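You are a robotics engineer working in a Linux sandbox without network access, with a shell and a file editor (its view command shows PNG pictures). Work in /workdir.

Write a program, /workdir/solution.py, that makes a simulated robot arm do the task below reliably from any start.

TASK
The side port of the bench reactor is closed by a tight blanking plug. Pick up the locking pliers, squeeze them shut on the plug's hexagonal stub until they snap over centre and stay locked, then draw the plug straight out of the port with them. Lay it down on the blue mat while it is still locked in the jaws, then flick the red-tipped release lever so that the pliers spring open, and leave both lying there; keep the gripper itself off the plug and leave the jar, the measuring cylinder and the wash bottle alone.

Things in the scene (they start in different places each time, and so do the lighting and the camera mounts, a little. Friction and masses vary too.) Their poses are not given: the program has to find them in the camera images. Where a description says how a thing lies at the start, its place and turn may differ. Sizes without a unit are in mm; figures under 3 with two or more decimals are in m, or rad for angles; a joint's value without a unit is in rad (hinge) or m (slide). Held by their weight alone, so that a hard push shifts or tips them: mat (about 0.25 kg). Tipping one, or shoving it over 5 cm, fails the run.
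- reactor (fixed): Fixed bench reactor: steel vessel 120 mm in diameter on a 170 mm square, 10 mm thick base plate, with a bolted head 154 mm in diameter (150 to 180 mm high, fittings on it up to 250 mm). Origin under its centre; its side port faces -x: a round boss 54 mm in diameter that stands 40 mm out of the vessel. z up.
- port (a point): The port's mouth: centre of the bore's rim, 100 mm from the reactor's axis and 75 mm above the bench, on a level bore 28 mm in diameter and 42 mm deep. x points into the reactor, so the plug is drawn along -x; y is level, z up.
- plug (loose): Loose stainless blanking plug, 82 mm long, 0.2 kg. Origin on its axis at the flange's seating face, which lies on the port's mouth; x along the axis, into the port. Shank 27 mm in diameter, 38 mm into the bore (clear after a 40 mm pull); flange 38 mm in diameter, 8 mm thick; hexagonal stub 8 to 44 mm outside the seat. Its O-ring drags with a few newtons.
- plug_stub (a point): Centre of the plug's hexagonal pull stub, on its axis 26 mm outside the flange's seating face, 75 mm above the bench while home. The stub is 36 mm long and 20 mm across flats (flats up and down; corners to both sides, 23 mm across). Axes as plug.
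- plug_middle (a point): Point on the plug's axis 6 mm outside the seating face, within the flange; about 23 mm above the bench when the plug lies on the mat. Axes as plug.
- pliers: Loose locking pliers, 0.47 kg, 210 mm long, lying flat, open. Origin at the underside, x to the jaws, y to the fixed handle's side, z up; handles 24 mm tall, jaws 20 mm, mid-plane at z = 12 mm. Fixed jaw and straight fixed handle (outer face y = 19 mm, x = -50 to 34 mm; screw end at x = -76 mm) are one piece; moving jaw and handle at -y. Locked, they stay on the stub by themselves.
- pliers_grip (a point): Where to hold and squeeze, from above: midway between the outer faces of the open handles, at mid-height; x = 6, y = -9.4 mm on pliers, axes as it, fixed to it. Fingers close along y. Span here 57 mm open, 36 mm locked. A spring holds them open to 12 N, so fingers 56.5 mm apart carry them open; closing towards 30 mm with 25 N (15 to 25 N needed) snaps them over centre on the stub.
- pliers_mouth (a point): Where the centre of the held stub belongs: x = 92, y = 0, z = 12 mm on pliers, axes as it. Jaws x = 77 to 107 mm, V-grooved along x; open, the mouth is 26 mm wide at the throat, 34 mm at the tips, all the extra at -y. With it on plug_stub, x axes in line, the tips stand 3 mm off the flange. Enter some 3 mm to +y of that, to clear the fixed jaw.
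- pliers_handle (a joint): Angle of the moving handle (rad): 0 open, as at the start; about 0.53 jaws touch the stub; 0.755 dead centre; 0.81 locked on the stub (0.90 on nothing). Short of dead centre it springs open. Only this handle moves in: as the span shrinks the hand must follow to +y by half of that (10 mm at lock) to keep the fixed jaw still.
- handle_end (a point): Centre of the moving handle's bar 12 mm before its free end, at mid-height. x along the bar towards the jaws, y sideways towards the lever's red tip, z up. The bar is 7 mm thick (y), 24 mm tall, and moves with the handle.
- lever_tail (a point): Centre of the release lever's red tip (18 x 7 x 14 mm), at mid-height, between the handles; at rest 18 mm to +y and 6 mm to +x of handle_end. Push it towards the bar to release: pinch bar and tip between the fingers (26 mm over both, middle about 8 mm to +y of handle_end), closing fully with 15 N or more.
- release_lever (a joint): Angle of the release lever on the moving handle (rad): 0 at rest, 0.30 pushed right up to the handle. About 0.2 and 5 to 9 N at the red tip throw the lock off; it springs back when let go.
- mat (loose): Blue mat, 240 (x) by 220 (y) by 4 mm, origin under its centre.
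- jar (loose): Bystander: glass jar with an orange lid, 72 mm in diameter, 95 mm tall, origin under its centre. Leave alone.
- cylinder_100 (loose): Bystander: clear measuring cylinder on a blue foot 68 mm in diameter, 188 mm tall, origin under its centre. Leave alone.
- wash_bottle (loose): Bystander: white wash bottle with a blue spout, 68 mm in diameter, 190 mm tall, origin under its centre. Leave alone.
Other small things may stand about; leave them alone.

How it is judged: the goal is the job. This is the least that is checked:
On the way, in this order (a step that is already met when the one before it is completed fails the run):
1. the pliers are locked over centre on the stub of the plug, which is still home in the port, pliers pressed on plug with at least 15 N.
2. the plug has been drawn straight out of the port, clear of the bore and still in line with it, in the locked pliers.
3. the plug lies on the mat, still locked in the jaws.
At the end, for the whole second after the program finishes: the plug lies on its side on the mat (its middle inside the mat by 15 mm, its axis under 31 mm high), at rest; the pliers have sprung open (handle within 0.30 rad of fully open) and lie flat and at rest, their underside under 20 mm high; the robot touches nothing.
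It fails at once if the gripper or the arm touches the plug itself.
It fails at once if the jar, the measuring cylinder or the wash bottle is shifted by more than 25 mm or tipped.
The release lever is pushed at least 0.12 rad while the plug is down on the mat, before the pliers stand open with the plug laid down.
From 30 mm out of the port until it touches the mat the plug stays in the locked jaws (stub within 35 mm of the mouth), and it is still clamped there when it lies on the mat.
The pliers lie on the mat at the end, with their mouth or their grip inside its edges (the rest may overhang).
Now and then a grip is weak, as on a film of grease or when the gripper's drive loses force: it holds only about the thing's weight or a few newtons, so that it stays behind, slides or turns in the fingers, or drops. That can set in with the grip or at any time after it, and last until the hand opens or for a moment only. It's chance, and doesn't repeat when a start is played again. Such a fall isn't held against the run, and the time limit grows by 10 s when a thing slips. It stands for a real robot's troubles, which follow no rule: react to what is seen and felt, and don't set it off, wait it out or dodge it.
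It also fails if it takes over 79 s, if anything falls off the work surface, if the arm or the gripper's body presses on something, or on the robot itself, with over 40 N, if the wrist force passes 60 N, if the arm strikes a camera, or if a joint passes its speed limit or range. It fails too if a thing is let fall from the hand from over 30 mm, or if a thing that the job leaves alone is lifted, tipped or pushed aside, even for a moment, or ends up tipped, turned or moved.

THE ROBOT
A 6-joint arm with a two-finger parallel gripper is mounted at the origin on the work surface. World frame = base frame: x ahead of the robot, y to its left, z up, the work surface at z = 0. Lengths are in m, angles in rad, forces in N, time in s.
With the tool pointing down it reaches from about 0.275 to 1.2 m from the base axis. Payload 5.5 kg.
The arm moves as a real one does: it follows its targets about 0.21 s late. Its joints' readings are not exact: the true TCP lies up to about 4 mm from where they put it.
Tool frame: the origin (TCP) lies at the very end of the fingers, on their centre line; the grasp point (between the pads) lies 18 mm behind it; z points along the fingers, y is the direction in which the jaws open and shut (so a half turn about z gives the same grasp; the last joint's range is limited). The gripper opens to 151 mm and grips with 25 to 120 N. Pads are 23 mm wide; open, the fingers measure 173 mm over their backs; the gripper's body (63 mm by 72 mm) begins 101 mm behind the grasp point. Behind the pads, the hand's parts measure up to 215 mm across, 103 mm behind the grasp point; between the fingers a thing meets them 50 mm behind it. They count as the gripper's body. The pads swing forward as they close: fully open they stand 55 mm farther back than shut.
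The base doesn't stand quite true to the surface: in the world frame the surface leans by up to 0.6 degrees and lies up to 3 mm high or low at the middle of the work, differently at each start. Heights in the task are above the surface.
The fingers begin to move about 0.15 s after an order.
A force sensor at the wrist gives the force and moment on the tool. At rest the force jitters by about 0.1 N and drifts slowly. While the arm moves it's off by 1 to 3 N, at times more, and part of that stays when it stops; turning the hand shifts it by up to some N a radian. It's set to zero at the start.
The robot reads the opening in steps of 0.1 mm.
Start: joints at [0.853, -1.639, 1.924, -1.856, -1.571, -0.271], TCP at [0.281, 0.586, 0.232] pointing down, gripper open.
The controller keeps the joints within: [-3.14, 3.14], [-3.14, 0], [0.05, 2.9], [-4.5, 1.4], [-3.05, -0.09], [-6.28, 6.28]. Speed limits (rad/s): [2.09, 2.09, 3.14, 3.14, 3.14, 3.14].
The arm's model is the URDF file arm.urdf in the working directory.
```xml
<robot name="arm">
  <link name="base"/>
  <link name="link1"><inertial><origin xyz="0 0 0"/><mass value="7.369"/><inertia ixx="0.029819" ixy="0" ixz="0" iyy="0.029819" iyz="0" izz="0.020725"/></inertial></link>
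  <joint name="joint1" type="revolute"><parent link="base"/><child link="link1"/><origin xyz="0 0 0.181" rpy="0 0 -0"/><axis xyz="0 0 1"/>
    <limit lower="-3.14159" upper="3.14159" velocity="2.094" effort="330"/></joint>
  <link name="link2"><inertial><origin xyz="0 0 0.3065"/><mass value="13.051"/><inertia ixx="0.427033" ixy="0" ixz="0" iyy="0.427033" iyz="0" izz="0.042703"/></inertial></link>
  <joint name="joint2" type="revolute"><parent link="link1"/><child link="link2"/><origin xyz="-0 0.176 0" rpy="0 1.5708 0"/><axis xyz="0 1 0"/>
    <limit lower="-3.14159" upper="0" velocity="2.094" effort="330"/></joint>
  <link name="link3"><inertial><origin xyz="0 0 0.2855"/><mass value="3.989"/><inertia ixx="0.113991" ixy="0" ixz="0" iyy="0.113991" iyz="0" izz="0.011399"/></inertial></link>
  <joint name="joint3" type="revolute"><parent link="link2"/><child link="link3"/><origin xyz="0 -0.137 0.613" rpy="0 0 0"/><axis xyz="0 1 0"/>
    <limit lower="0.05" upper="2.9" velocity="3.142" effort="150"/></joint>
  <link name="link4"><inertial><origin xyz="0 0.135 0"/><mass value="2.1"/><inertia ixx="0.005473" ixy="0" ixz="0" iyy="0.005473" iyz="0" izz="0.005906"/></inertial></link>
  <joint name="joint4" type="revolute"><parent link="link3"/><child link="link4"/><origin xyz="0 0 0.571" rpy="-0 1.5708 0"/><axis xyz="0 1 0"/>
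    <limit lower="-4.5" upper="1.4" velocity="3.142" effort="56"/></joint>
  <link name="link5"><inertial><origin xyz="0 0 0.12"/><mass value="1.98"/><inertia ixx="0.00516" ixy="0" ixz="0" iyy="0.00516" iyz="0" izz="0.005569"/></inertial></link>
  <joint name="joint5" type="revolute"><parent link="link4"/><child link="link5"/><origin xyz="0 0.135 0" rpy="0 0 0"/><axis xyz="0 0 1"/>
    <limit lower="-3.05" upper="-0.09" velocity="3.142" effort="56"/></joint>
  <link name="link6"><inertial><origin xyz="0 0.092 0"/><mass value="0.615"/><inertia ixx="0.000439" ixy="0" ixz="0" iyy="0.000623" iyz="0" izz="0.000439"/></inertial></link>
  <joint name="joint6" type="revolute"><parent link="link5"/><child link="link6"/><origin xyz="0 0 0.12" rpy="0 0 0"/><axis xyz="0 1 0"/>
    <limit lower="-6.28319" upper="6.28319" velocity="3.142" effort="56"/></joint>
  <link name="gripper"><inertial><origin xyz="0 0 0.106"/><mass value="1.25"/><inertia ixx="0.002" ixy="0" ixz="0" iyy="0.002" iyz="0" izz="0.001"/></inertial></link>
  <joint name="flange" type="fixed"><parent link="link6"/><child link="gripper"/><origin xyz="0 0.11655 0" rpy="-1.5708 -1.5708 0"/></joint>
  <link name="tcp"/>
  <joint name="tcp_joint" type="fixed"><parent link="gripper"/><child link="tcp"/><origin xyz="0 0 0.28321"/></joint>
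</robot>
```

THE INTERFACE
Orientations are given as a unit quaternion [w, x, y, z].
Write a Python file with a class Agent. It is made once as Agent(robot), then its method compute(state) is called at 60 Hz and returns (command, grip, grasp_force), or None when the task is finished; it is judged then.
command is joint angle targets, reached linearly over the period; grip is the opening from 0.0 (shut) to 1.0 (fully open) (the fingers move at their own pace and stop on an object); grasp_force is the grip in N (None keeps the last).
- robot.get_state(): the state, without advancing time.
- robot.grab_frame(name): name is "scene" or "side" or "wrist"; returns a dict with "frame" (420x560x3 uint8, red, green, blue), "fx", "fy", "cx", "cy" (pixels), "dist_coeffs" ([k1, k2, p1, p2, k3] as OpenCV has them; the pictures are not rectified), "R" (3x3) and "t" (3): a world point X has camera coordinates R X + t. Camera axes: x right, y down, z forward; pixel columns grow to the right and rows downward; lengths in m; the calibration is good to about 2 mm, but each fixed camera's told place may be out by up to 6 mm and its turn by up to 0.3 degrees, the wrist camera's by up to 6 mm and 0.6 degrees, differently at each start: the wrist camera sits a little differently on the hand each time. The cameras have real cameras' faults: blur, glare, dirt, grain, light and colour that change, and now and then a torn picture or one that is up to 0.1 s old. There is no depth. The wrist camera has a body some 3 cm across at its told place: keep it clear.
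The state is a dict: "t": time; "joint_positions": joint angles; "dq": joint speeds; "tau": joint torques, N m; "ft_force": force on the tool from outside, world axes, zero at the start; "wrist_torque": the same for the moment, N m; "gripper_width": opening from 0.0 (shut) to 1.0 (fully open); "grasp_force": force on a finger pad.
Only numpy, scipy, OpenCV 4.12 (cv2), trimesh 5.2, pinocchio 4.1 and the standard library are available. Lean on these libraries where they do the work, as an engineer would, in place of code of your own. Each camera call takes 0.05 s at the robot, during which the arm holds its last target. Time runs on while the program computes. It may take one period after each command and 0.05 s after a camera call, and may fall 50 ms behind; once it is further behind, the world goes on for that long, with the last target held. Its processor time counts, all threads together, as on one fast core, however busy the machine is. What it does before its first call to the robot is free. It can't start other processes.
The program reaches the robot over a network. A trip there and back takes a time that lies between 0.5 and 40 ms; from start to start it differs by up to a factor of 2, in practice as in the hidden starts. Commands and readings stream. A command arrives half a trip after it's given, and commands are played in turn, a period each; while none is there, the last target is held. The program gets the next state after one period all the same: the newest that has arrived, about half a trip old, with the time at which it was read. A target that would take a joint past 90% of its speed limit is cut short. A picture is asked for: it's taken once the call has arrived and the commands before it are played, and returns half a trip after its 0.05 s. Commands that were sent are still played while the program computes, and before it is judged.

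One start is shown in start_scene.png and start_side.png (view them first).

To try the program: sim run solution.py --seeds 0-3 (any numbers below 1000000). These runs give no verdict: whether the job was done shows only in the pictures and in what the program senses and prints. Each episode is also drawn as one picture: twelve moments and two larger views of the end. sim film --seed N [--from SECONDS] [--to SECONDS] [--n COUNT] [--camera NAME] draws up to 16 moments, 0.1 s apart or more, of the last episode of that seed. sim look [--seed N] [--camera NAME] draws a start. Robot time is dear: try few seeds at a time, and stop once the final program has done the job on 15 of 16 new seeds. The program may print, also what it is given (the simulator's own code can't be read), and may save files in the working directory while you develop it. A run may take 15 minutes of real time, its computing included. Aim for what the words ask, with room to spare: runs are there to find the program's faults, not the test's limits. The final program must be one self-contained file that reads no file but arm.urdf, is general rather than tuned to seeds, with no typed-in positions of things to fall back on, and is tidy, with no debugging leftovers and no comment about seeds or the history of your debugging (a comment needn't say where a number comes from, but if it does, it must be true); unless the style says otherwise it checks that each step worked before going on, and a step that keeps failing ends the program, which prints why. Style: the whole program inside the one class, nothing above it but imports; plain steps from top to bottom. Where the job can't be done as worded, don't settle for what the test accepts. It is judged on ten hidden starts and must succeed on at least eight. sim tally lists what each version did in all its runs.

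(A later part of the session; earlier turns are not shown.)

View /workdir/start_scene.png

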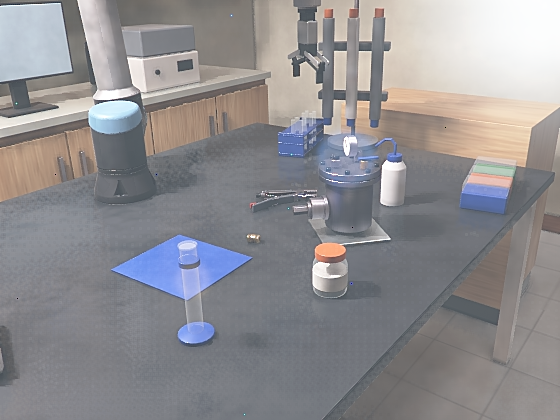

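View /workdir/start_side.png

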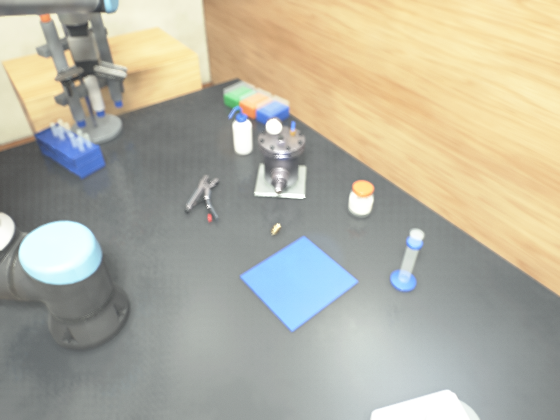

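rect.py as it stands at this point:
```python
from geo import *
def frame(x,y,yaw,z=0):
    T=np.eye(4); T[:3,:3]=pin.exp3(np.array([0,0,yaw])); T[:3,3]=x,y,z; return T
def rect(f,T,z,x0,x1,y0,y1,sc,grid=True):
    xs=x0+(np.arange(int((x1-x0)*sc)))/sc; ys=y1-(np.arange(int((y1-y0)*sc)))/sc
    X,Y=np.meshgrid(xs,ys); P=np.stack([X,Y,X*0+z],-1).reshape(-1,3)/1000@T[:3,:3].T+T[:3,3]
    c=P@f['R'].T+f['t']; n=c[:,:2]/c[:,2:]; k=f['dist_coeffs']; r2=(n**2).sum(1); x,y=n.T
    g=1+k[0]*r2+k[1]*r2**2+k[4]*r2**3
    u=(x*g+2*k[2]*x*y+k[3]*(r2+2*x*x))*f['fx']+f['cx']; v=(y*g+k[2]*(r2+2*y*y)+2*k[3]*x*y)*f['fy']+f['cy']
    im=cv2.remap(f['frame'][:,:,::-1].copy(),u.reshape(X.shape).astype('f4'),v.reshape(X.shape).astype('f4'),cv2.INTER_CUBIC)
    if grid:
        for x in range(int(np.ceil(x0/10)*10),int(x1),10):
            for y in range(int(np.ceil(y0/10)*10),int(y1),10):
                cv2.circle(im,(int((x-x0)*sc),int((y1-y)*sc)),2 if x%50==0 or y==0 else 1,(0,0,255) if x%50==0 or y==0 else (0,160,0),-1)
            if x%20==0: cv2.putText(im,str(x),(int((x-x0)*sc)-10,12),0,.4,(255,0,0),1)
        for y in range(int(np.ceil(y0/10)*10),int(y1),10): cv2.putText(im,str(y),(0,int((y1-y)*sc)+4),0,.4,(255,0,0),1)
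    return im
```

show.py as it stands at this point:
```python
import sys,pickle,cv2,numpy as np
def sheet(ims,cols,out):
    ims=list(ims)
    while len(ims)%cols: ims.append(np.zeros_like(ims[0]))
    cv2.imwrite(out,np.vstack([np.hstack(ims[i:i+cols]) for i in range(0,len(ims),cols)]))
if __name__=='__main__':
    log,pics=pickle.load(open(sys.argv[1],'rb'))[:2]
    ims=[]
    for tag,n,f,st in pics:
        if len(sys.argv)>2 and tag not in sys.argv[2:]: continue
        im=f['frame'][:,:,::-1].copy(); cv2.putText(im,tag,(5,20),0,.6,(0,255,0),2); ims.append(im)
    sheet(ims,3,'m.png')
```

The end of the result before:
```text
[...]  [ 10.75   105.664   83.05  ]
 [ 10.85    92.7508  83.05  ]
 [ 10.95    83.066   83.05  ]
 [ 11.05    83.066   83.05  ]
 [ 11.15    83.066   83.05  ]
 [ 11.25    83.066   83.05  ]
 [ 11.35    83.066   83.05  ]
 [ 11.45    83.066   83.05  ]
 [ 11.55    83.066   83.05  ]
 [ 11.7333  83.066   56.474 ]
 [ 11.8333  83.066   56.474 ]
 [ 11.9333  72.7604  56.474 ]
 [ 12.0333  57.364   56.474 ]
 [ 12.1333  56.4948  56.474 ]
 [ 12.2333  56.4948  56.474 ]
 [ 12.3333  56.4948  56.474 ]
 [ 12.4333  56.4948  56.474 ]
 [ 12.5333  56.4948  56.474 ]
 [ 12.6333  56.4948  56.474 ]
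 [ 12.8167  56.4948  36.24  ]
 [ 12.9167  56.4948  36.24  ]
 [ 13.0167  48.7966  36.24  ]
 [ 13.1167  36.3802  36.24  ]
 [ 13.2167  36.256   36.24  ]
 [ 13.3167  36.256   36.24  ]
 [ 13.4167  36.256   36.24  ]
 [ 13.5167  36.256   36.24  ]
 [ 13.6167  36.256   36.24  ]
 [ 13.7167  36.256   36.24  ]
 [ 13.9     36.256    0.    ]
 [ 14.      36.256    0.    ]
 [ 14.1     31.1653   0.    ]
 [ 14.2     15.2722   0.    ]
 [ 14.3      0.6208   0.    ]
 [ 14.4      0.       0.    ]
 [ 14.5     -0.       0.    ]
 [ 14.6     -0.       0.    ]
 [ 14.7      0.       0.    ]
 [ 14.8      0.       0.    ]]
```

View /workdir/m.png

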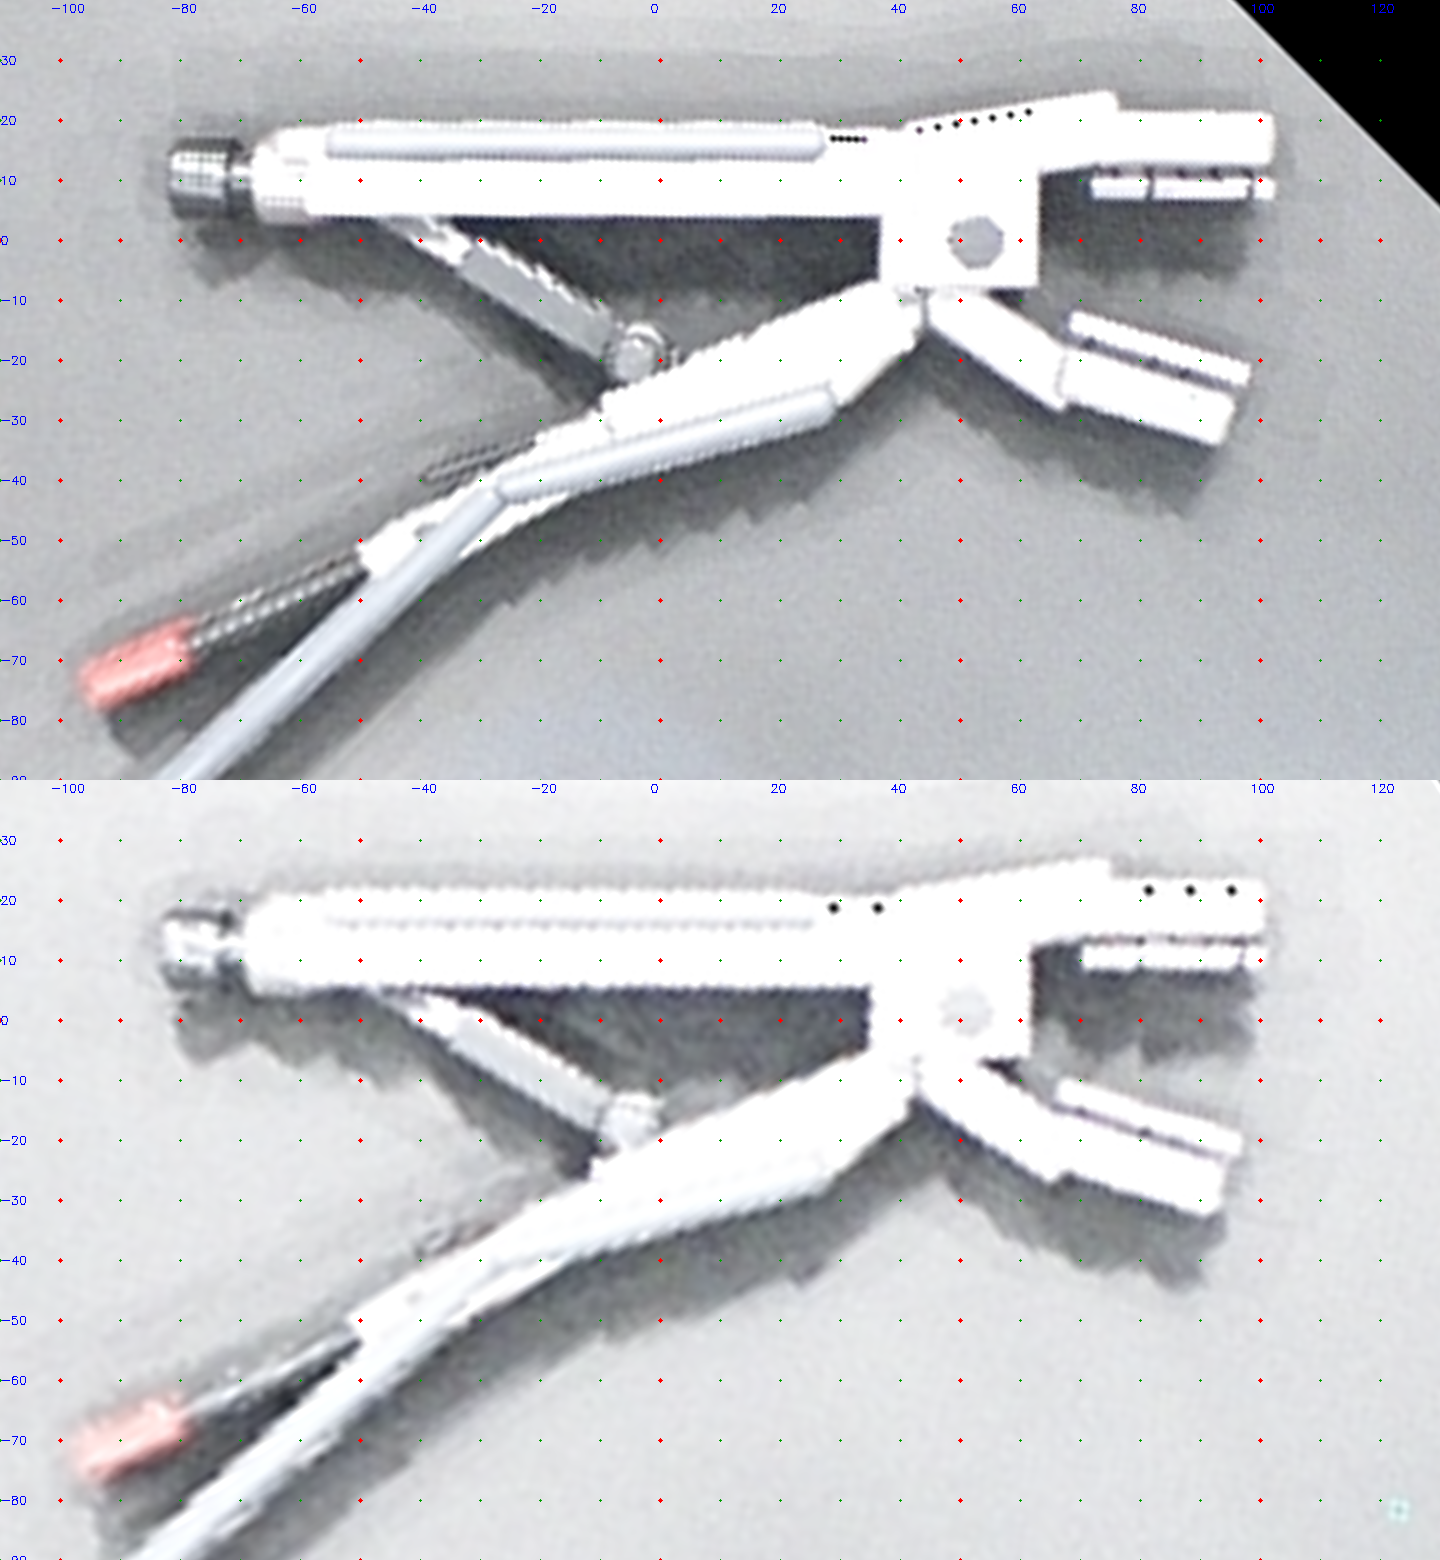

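```bash
cd /workdir; python3 -c "
from rect import *
log,pics=pickle.load(open(glob.glob('data/c1*')[0],'rb'))
for t,n,f,st in pics:
    if n!='wrist': continue
    T=fk(st['joint_positions']); C=np.eye(4); C[:3,:3]=f['R'].T; C[:3,3]=-f['R'].T@f['t']; X=np.linalg.inv(T)@C
    print(t,X[:3,3]*1000,pin.log3(X[:3,:3]))
for s,q,g in log[:560:12]: print(round(s['t'],2),(fk(s['joint_positions'])-fk(q))[:3,3]*1000,s['ft_force'],s['wrist_torque'])
P={t:f for t,n,f,s in pics}
a=back(P['re2'],[(249,101),(255,58)],.085); print(a); dd=a[1]-a[0]; yaw=np.arctan2(dd[1],dd[0]); print(yaw)
T=frame(*a[0,:2],yaw)@frame(.144,0,0)
cv2.imwrite('m.png',np.vstack([rect(P[k],T,75,-170,0,-50,50,6) for k in ('re2','re1')]))
"
```

View /workdir/m.png

```text
start [  92.0141  -24.377  -223.3817] [-0.2713 -0.2712  1.5539]
over [  92.0057  -24.3516 -223.4172] [-0.2713 -0.2712  1.5539]
pl1 [  92.0519  -24.4047 -223.3177] [-0.2714 -0.2712  1.5538]
pl2 [  92.0246  -24.4102 -223.2517] [-0.2714 -0.2711  1.5537]
re1 [  91.9766  -24.2647 -223.4016] [-0.2713 -0.2712  1.554 ]
re2 [  91.9794  -24.3729 -223.2362] [-0.2713 -0.2712  1.5539]
g0.7 [  92.0313  -24.3723 -223.3879] [-0.2713 -0.2712  1.5539]
g0.55 [  92.0161  -24.3661 -223.3901] [-0.2713 -0.2712  1.5539]
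g0.374 [  92.021   -24.3659 -223.3778] [-0.2713 -0.2712  1.5539]
g0.24 [  92.023   -24.3745 -223.3821] [-0.2713 -0.2712  1.5539]
g0 [  92.0254  -24.3616 -223.3761] [-0.2713 -0.2712  1.5539]
0.0 [0. 0. 0.] [0. 0. 0.] [-0.     -0.0005  0.0003]
0.43 [-3.1153  5.5024 -8.1926] [-0.1095  0.0229 -0.0859] [0.0202 0.0124 0.0042]
0.63 [-17.5461  30.3072 -45.7124] [-1.3365  2.1956 -2.3969] [ 0.1751  0.1101 -0.0054]
0.83 [-23.2995  42.1178 -62.4256] [-2.7016 -0.4904 -0.5243] [ 0.0956  0.0459 -0.0013]
1.03 [-11.1693  22.4389 -31.8995] [0.8692 0.4218 2.5622] [-0.1353 -0.0869 -0.0003]
1.23 [-3.885   7.7708 -7.6017] [ 0.3568 -0.2246  0.5479] [-0.0983 -0.0557 -0.0012]
1.43 [-15.5105  23.5898 -12.4348] [-0.2244  0.2946 -0.6718] [ 0.1282  0.0878 -0.0069]
1.63 [-36.6113  55.3587 -27.9076] [-0.5165  1.5862  0.8039] [ 0.2013  0.1494 -0.0013]
1.83 [-55.5447  85.592  -42.6508] [-0.8116  1.9983 -0.4549] [0.1374 0.1722 0.0074]
2.03 [-64.8165 102.1745 -50.459 ] [1.9598 1.764  0.2032] [-0.016   0.1462  0.0099]
2.23 [-61.8313  99.2358 -48.6042] [0.0193 1.0839 1.0811] [-0.2248  0.1287 -0.    ]
2.43 [-47.6344  77.2181 -37.5009] [ 1.6388 -0.1094 -1.8012] [-0.4075  0.1039 -0.0142]
2.63 [-26.8497  43.6795 -21.1344] [ 0.8827 -1.8239  0.526 ] [-0.55    0.0982 -0.0352]
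2.83 [-8.3865 13.803  -6.7762] [ 0.9902 -0.1457  0.5271] [-0.5565  0.1521 -0.0307]
3.03 [-1.4231  2.3993 -1.2467] [ 0.6624 -0.7016  0.7155] [-0.4289  0.2387 -0.0149]
3.23 [-0.2141  0.3579 -0.2001] [ 0.3264 -0.2656 -0.2632] [-0.3686  0.2725 -0.0018]
3.52 [ 0.2535 -0.5233  1.14  ] [-0.0352  0.078  -0.0468] [-0.3625  0.2866  0.0065]
3.72 [  6.9907 -14.677   31.3099] [-0.1128 -0.9422  1.0528] [-0.4509  0.2297 -0.0159]
3.92 [ 19.5746 -40.1742  85.7042] [ 1.0366 -1.0168  0.6559] [-0.486   0.1778 -0.0172]
4.12 [ 26.7321 -52.2124 111.71  ] [ 1.3474 -2.6207  1.5575] [-0.3448  0.1244 -0.0075]
4.32 [ 21.3942 -39.3988  84.4996] [ 0.2383  0.5165 -0.7447] [-0.0289  0.1074  0.0004]
4.52 [  7.9319 -14.1767  30.2498] [-0.0465  1.5845 -3.3242] [0.1639 0.1042 0.0053]
4.72 [ 1.2887 -2.5336  5.2832] [-0.6163  0.0791 -0.6173] [ 0.0789  0.0362 -0.0028]
4.92 [ 0.1737 -0.3788  0.7915] [-0.043   0.2268 -0.1588] [ 0.0125  0.008  -0.0021]
5.2 [ 0.4822 -0.4442  6.0476] [-0.4386 -0.0787 -0.2576] [ 0.0005  0.0074 -0.005 ]
5.4 [ 7.681  -5.9905 87.6737] [-1.1239  0.8929  2.0856] [-0.0572 -0.0439 -0.0033]
5.6 [ 7.012  -4.0059 61.0136] [-0.3839  0.9389 -0.2944] [ 0.0422 -0.0282 -0.0023]
5.8 [ 1.0085 -0.8418 11.2264] [ 0.2047 -0.0345 -1.3628] [0.0353 0.0489 0.0091]
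6.0 [ 0.0911 -0.1344  1.6806] [0.2064 0.5542 0.1297] [0.0125 0.0217 0.0012]
6.28 [ 0.4336  0.2098 -2.3721] [-0.4977  0.2572 -0.3648] [ 0.0043  0.0038 -0.0054]
6.48 [  6.5295   3.5542 -39.2506] [-1.0378 -0.2288 -1.6881] [ 0.0274 -0.0335  0.008 ]
6.68 [ 13.5608   7.1636 -78.036 ] [ 2.8267 -0.2398 -0.3641] [ 0.0317 -0.0436  0.0018]
6.88 [ 11.8987   5.6874 -59.9492] [ 1.4958 -0.1894  3.8327] [-0.0093 -0.0083 -0.0001]
7.08 [  3.2748   3.8186 -16.2301] [-0.23    0.1572  2.4777] [-0.0233  0.0598 -0.0022]
7.28 [-20.0254  50.0769  -6.2365] [-0.7672  1.8312 -0.3464] [ 0.3301  0.166  -0.0047]
7.48 [-43.5766 107.063   -8.2226] [-1.4306  3.6625 -0.4271] [0.3965 0.1774 0.0031]
7.68 [-32.9585  86.0551  -6.1235] [-2.2255 -0.8814  0.5567] [-0.1525 -0.1045 -0.0013]
7.88 [-8.5019 24.3218 -1.7276] [ 1.3611 -1.0186  1.7197] [-0.4472 -0.1855 -0.0081]
8.08 [-1.3614  4.0015 -0.3396] [0.4904 0.0753 0.1647] [-0.1018 -0.0565 -0.0049]
8.28 [-0.2106  0.5906 -0.068 ] [ 0.0837 -0.0619 -0.0749] [-0.0168 -0.0046 -0.0028]
8.57 [ 4.9199  7.3536 34.2261] [0.2931 0.1392 0.6781] [ 0.0425 -0.0239  0.0046]
8.77 [15.5967 20.3662 98.4212] [3.431  0.7071 2.8034] [ 0.1096 -0.0742  0.0035]
8.97 [ 5.7633  6.6546 32.1642] [-1.442  -3.0446 -1.5415] [-0.1288  0.0643 -0.0048]
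9.17 [0.8204 1.1653 5.1742] [ 0.3068 -0.2367 -1.1289] [-0.0349  0.0176 -0.0048]
9.37 [0.1085 0.1869 0.7738] [ 0.3773  0.1444 -0.0967] [-0.0009 -0.0114 -0.0103]
9.65 [0.0126 0.0131 0.0554] [ 0.1989 -0.209  -0.0383] [-0.0048 -0.0087 -0.0052]
9.85 [-0.0031  0.0049  0.0002] [ 0.2493 -0.1454  0.0351] [-0.0101 -0.0123  0.0062]
[[0.5922 0.0642 0.085 ]
 [0.621  0.085  0.085 ]]
0.626350585489452
```

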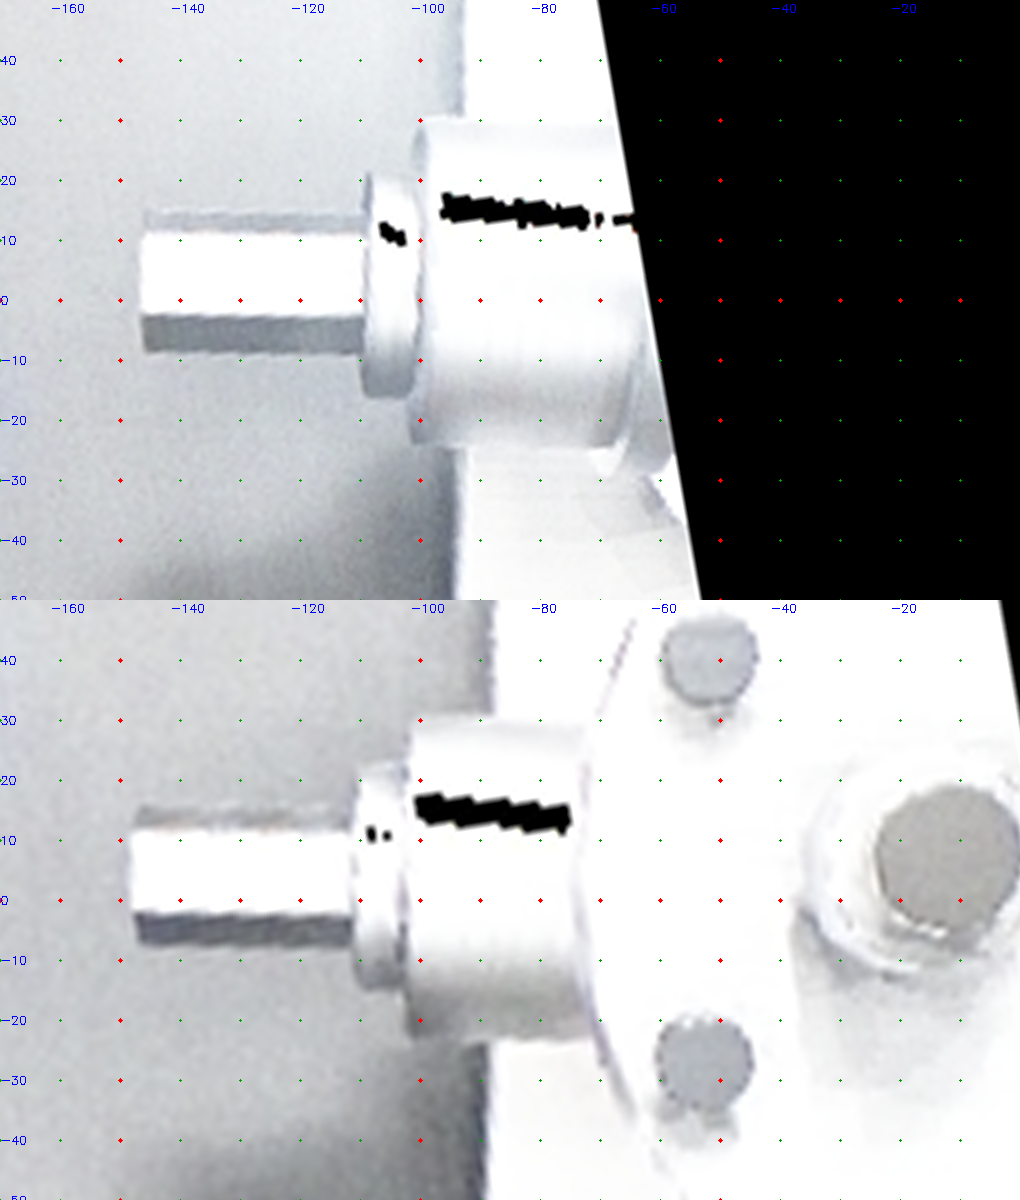

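```bash
cd /workdir; cat > vis.py <<'E'
import numpy as np, cv2, pinocchio as pin
from scipy.optimize import least_squares
class Vis:
    mount_error=np.zeros(6)
    # (bottom z, top z, outline with the material on its right)
    BODY=[(4,22,[(-50,19),(46,19),(81,24.5)]),(2,22,[(81,21.5),(107,21.5),(107,7),(77,7)]),(2,22,[(68.5,11),(68.5,-8)]),(2,22,[(42,-7),(42,4),(-28,4)]),
          (10,14,[(-66,4),(-76,4),(-76,16),(-66,16)])]
    OPEN=[(2,22,[(74,-12),(103.5,-21),(99,-34),(73,-27)]),(4,20,[(72,-28.5),(50,-13)]),(2,22,[(48,-17),(34,-28),(-8,-39)]),(2,22,[(-30,-53),(-72,-90)]),
          (2,22,[(-78,-88),(-46,-57)]),(2,22,[(8,-20),(42,-6.5)]),(8,16,[(-5,-22),(-38,2)]),(8,16,[(-30,3),(-2,-15)])]
    @staticmethod
    def frame(xyz,rot=(0,0,0)):
        T=np.eye(4); T[:3,:3]=pin.exp3(np.array(rot,float)); T[:3,3]=xyz; return T
    @staticmethod
    def apply(T,X): return np.asarray(X)@T[:3,:3].T+T[:3,3]
    def make_view(s,f,rows=420):
        v=dict(f); C=np.eye(4); C[:3,:3]=f['R'].T; C[:3,3]=-f['R'].T@f['t']; v['told']=C; v['rows']=rows
        v['image']=cv2.GaussianBlur(f['frame'].astype(np.float32),(0,0),0.7); return v
    def camera(s,v,err=None):
        e=s.mount_error if err is None else err
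        return v['told']@s.frame(e[:3],e[3:])
    def project(s,v,X,err=None):
        C=s.camera(v,err); c=(X-C[:3,3])@C[:3,:3]
        x,y=np.clip(c[...,0]/c[...,2],-1.1,1.1),np.clip(c[...,1]/c[...,2],-1.1,1.1); k1,k2,p1,p2,k3=v['dist_coeffs']; r=x*x+y*y; g=1+r*(k1+r*(k2+r*k3))
        return np.stack([(x*g+2*p1*x*y+p2*(r+2*x*x))*v['fx']+v['cx'],(y*g+p1*(r+2*y*y)+2*p2*x*y)*v['fy']+v['cy']],-1)
    def inside(s,v,uv):
        return (uv[...,0]>2)&(uv[...,0]<557)&(uv[...,1]>2)&(uv[...,1]<v['rows']-3)
    @staticmethod
    def sample(lines,step):
        P,D=[],[]
        for line in lines:
            line=np.array(line,float)
            for a,b in zip(line[:-1],line[1:]):
                L=np.linalg.norm(b-a); n=max(1,round(L/step))
                P.append(a+np.outer((np.arange(n)+.5)/n,b-a)); D.append(np.tile((b-a)/L,(n,1)))
        return np.vstack(P)/1000,np.vstack(D)
    def walls(s,parts,eye):
        lines=[]
        for lo,hi,o in parts:
            for a,b in zip(o[:-1],o[1:]):
                facing=(b[0]-a[0])*(eye[1]*1000-a[1])-(b[1]-a[1])*(eye[0]*1000-a[0])>0
                z=lo if facing else hi
                lines.append([(*a,z),(*b,z)])
        return lines
    def open_pliers(s,eye,step=3): return s.sample(s.walls(s.BODY+s.OPEN,eye),step)
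    def reactor(s,eye,step=3):
        e=eye*1000
        ring=np.linspace(0,2*np.pi,49)
        big=[np.c_[77*np.cos(ring),77*np.sin(ring),0*ring+180]]+s.walls([(0,10,[(-85,-85),(-85,85),(85,85),(85,-85),(-85,-85)])],eye)
        lines=[[(-144,y,z),(-110,y,z)] for y,z in ((-11.55,75),(-5.77,85),(5.77,85),(11.55,75))]
        lines.append([(-144,-5.77,85 if e[0]>-144 else 65),(-144,5.77,85 if e[0]>-144 else 65)])
        up=np.arctan2(e[2]-75,e[1])
        for r,x0,x1 in ((19,-108,-101),(27,-100,-62)):
            half=np.arccos(r/np.hypot(e[1],e[2]-75))
            for a in (up-half,up+half): lines.append([(x,r*np.cos(a),75+r*np.sin(a)) for x in (x0,x1)])
            a=up+np.linspace(-1,1,9)*half*.9
            lines.append(np.c_[0*a+x0,r*np.cos(a),75+r*np.sin(a)])
        P,D=[np.vstack(x) for x in zip(s.sample(big,step*2.5),s.sample(lines,step*.7))]
        seen=np.ones(len(P),bool)
        for z,r in ((.011,.061),(.08,.061),(.15,.079),(.179,.079)):
            hit=P+(eye-P)*((z-P[:,2])/(eye[2]-P[:,2]))[:,None]
            seen&=(P[:,2]>z)|(np.hypot(hit[:,0],hit[:,1])>r)
        hit=P+(eye-P)*((.075-P[:,2])/(eye[2]-P[:,2]))[:,None]
        seen&=(P[:,2]>.02)|(hit[:,0]>0)|(np.abs(hit[:,1])>.03)
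        return P[seen],D[seen]
    def search(s,model,views,centre,half,res,yaws,layers):
        P,D=model(np.array([0,0,5.]),res*2000)
        pad=int(np.abs(np.hypot(P[:,0],P[:,1])).max()/res)+2; n=2*int(half/res)+1
        axis=(np.arange(n+2*pad)-pad-n//2)*res
        X,Y=np.meshgrid(centre[0]+axis,centre[1]+axis)
        maps=np.zeros((len(layers),8,*X.shape),np.float32)
        for v in views:
            img=cv2.GaussianBlur(v['image'],(0,0),max(.3,.4*res*v['fx']/v['told'][2,3]))
            for i,z in enumerate(layers):
                uv=s.project(v,np.stack([X,Y,0*X+z],-1)).astype(np.float32)
                top=cv2.remap(img,uv,None,cv2.INTER_LINEAR,borderMode=cv2.BORDER_REPLICATE)
                gx,gy=cv2.Sobel(top,-1,1,0,scale=1/8),cv2.Sobel(top,-1,0,1,scale=1/8)
                c,d=(gx*gx-gy*gy).mean(2),(2*gx*gy).mean(2); m=np.hypot(c,d)+1e-6
                w=m/(m+25)*s.inside(v,uv)
                for k in range(8):
                    a=-(c*np.float32(np.cos(k*np.pi/4))+d*np.float32(np.sin(k*np.pi/4)))/m
                    maps[i,k]+=cv2.GaussianBlur(w*(np.maximum(a,0)**2-.25),(0,0),.8)
        layer=np.abs(P[:,2:]-np.array(layers)).argmin(1); best=(-1,None); allb=[]
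        for yaw in yaws:
            R=s.frame([0,0,0],[0,0,yaw]); ij=np.rint(s.apply(R,P)[:,:2]/res).astype(int)+pad
            ks=np.rint((np.arctan2(D[:,1],D[:,0])+yaw)*8/np.pi).astype(int)%8
            total=np.zeros((n,n),np.float32)
            for (j,i),l,k in zip(ij,layer,ks): total+=maps[l,k,i:i+n,j:j+n]
            _,top,_,(j,i)=cv2.minMaxLoc(total); top/=len(P)*len(views)*.75
            allb.append((top,X[i+pad,j+pad],Y[i+pad,j+pad],yaw))
            if top>best[0]: best=(top,s.frame([X[i+pad,j+pad],Y[i+pad,j+pad],0],[0,0,yaw]))
        s.allb=np.array(allb)
        return best
    def match(s,v,model,T,reach):
        P,D=model(s.apply(np.linalg.inv(T),s.camera(v)[:3,3]))
        uv=s.project(v,s.apply(T,P)); t=s.project(v,s.apply(T,P+D*1e-3))-uv
        nrm=t[:,::-1]*[1,-1]/np.linalg.norm(t,axis=1,keepdims=True)
        ok=s.inside(v,uv); P,uv,nrm=P[ok],uv[ok],nrm[ok]
        if not len(P): return P,uv,nrm,np.zeros(0)
        off=np.arange(-reach-1,reach+1.01,.25); strip=0
        for side in (-1,0,1):
            at=uv[:,None]+off[:,None]*nrm[:,None]+side*nrm[:,None,::-1]*[1,-1]
            strip=strip+cv2.remap(v['image'],at.astype(np.float32),None,cv2.INTER_CUBIC,borderMode=cv2.BORDER_REPLICATE)/3
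        g=np.sqrt(((strip[:,4:]-strip[:,:-4])**2).mean(2)); off=off[2:-2]
        peak=(g[:,1:-1]>=g[:,:-2])&(g[:,1:-1]>g[:,2:])
        k=(peak*g[:,1:-1]*np.exp(-(off[1:-1]/reach)**2)).argmax(1); i=np.arange(len(P))
        a,b,c=g[i,k],g[i,k+1],g[i,k+2]
        d=off[k+1]+.125*np.clip((a-c)/np.minimum(a-2*b+c,-1e-6),-1,1)
        return P,uv+d[:,None]*nrm,nrm,peak[i,k]*b*b/(b*b+36)
    def fit(s,jobs,calibrate=False,reaches=(4,3,2,1.5,1.5)):
        """jobs: (model, pose, sigmas, views)"""
        x=np.zeros(6*len(jobs)+6); x[-6:]=s.mount_error; x0=x.copy(); x0[-6:]*=not calibrate
        sig=np.r_[np.concatenate([j[2] for j in jobs]),[.003]*3+[.005]*3]
        nf=len(x) if calibrate else len(x)-6
        poses=lambda x:[j[1]@s.frame(x[6*i:6*i+3],x[6*i+3:6*i+6]) for i,j in enumerate(jobs)]
        for reach in reaches:
            found=[(i,v,*s.match(v,j[0],T,reach)) for i,(j,T) in enumerate(zip(jobs,poses(x))) for v in j[3]]
            w=np.concatenate([f[5] for f in found])
            def errors(y):
                x[:nf]=y; Ts=poses(x)
                return np.concatenate([((s.project(v,s.apply(Ts[i],P),x[-6:])-uv)*n).sum(1) for i,v,P,uv,n,_ in found])
            y=x[:nf].copy(); e=errors(y); J=np.array([(errors(y+1e-5*u)-e)/1e-5 for u in np.eye(nf)]).T
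            dy=np.zeros(nf)
            for _ in range(6):
                W=w/(1+((e+J@dy)/(.3*reach))**2)/2.0**2
                H=J.T@(W[:,None]*J)+np.diag(sig[:nf]**-2.)
                dy=-np.linalg.solve(H,J.T@(W*e)+(y-x0[:nf])/sig[:nf]**2)
            e=errors(y+dy); s.mount_error=x[-6:].copy()
        owner=np.concatenate([np.full(len(f[5]),f[0]) for f in found]); s.found=found; s.cov=np.linalg.inv(H); s.res=e
        return [(T,float(np.mean((w*(np.abs(e)<.7))[owner==i])) if (owner==i).any() else 0.) for i,T in enumerate(poses(x))]
    def draw(s,v,items,sc=2):
        im=cv2.resize(v['frame'][:,:,::-1],None,fx=sc,fy=sc,interpolation=cv2.INTER_CUBIC)
        for model,T in items:
            P,D=model(s.apply(np.linalg.inv(T),s.camera(v)[:3,3]))
            for u in s.project(v,s.apply(T,P)): cv2.circle(im,tuple(np.rint(((u+.5)*sc-.5)*8).astype(int)),8,(0,0,255),-1,cv2.LINE_AA,3)
        return im
E
cat > t1.py <<'E'
from vis import *; import pickle,glob,time
np.set_printoptions(precision=4,suppress=True); cv2.setNumThreads(1)
s=Vis(); log,pics=pickle.load(open(glob.glob('data/c1*')[0],'rb'))
V={t:s.make_view(f,250) for t,n,f,st in pics}
t=time.time()
a,P=s.search(s.open_pliers,[V['over']],(.59,.135),.35,.004,np.arange(0,6.28,.07),[.018]); print(a,P,time.time()-t, np.sort(s.allb[:,0])[::-1][:12])
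b,R=s.search(s.reactor,[V['over']],(.59,.135),.35,.004,np.arange(0,6.28,.07),[.01,.08,.18]); print(b,R,time.time()-t,np.sort(s.allb[:,0])[::-1][:12])
sg=[.02,.02,.004,.005,.005,.1]
(P,a),(R,b)=s.fit([(s.open_pliers,P,sg,[V[k] for k in('over','pl1','pl2')]),(s.reactor,R,sg,[V[k] for k in('over','pl1','re1','re2')])],True,(6,4,3,2,1.5,1.5))
print(a,b,P,R,s.mount_error,time.time()-t)
import show; show.sheet([s.draw(V[k],[(s.open_pliers,P),(s.reactor,R)])[:520] for k in ('over','pl2','re1','re2')],2,'m.png')
E
python3 t1.py
```

View /workdir/m.png

```text
0.5414771887534423 [[ 0.808  -0.5891  0.      0.49  ]
 [ 0.5891  0.808   0.      0.311 ]
 [ 0.      0.      1.      0.    ]
 [ 0.      0.      0.      1.    ]] 0.18313884735107422 [0.5415 0.4934 0.4634 0.4176 0.4056 0.376  0.3616 0.3269 0.3003 0.2699
 0.2684 0.2661]
0.28072939517993284 [[-0.803   0.5959  0.      0.706 ]
 [-0.5959 -0.803   0.      0.151 ]
 [ 0.      0.      1.      0.    ]
 [ 0.      0.      0.      1.    ]] 0.48180437088012695 [0.2807 0.2788 0.2719 0.2696 0.2669 0.262  0.2611 0.2445 0.2439 0.2433
 0.2296 0.2267]
0.33320337533950806 0.32053813338279724 [[ 0.8155 -0.5788 -0.0004  0.496 ]
 [ 0.5788  0.8155 -0.0002  0.3096]
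 [ 0.0004 -0.0001  1.      0.0044]
 [ 0.      0.      0.      1.    ]] [[-0.8166  0.5772 -0.0012  0.7069]
 [-0.5772 -0.8166 -0.0026  0.1499]
 [-0.0025 -0.0015  1.      0.001 ]
 [ 0.      0.      0.      1.    ]] [-0.0023 -0.0004  0.0029  0.0023  0.007   0.0003] 0.7028677463531494
```

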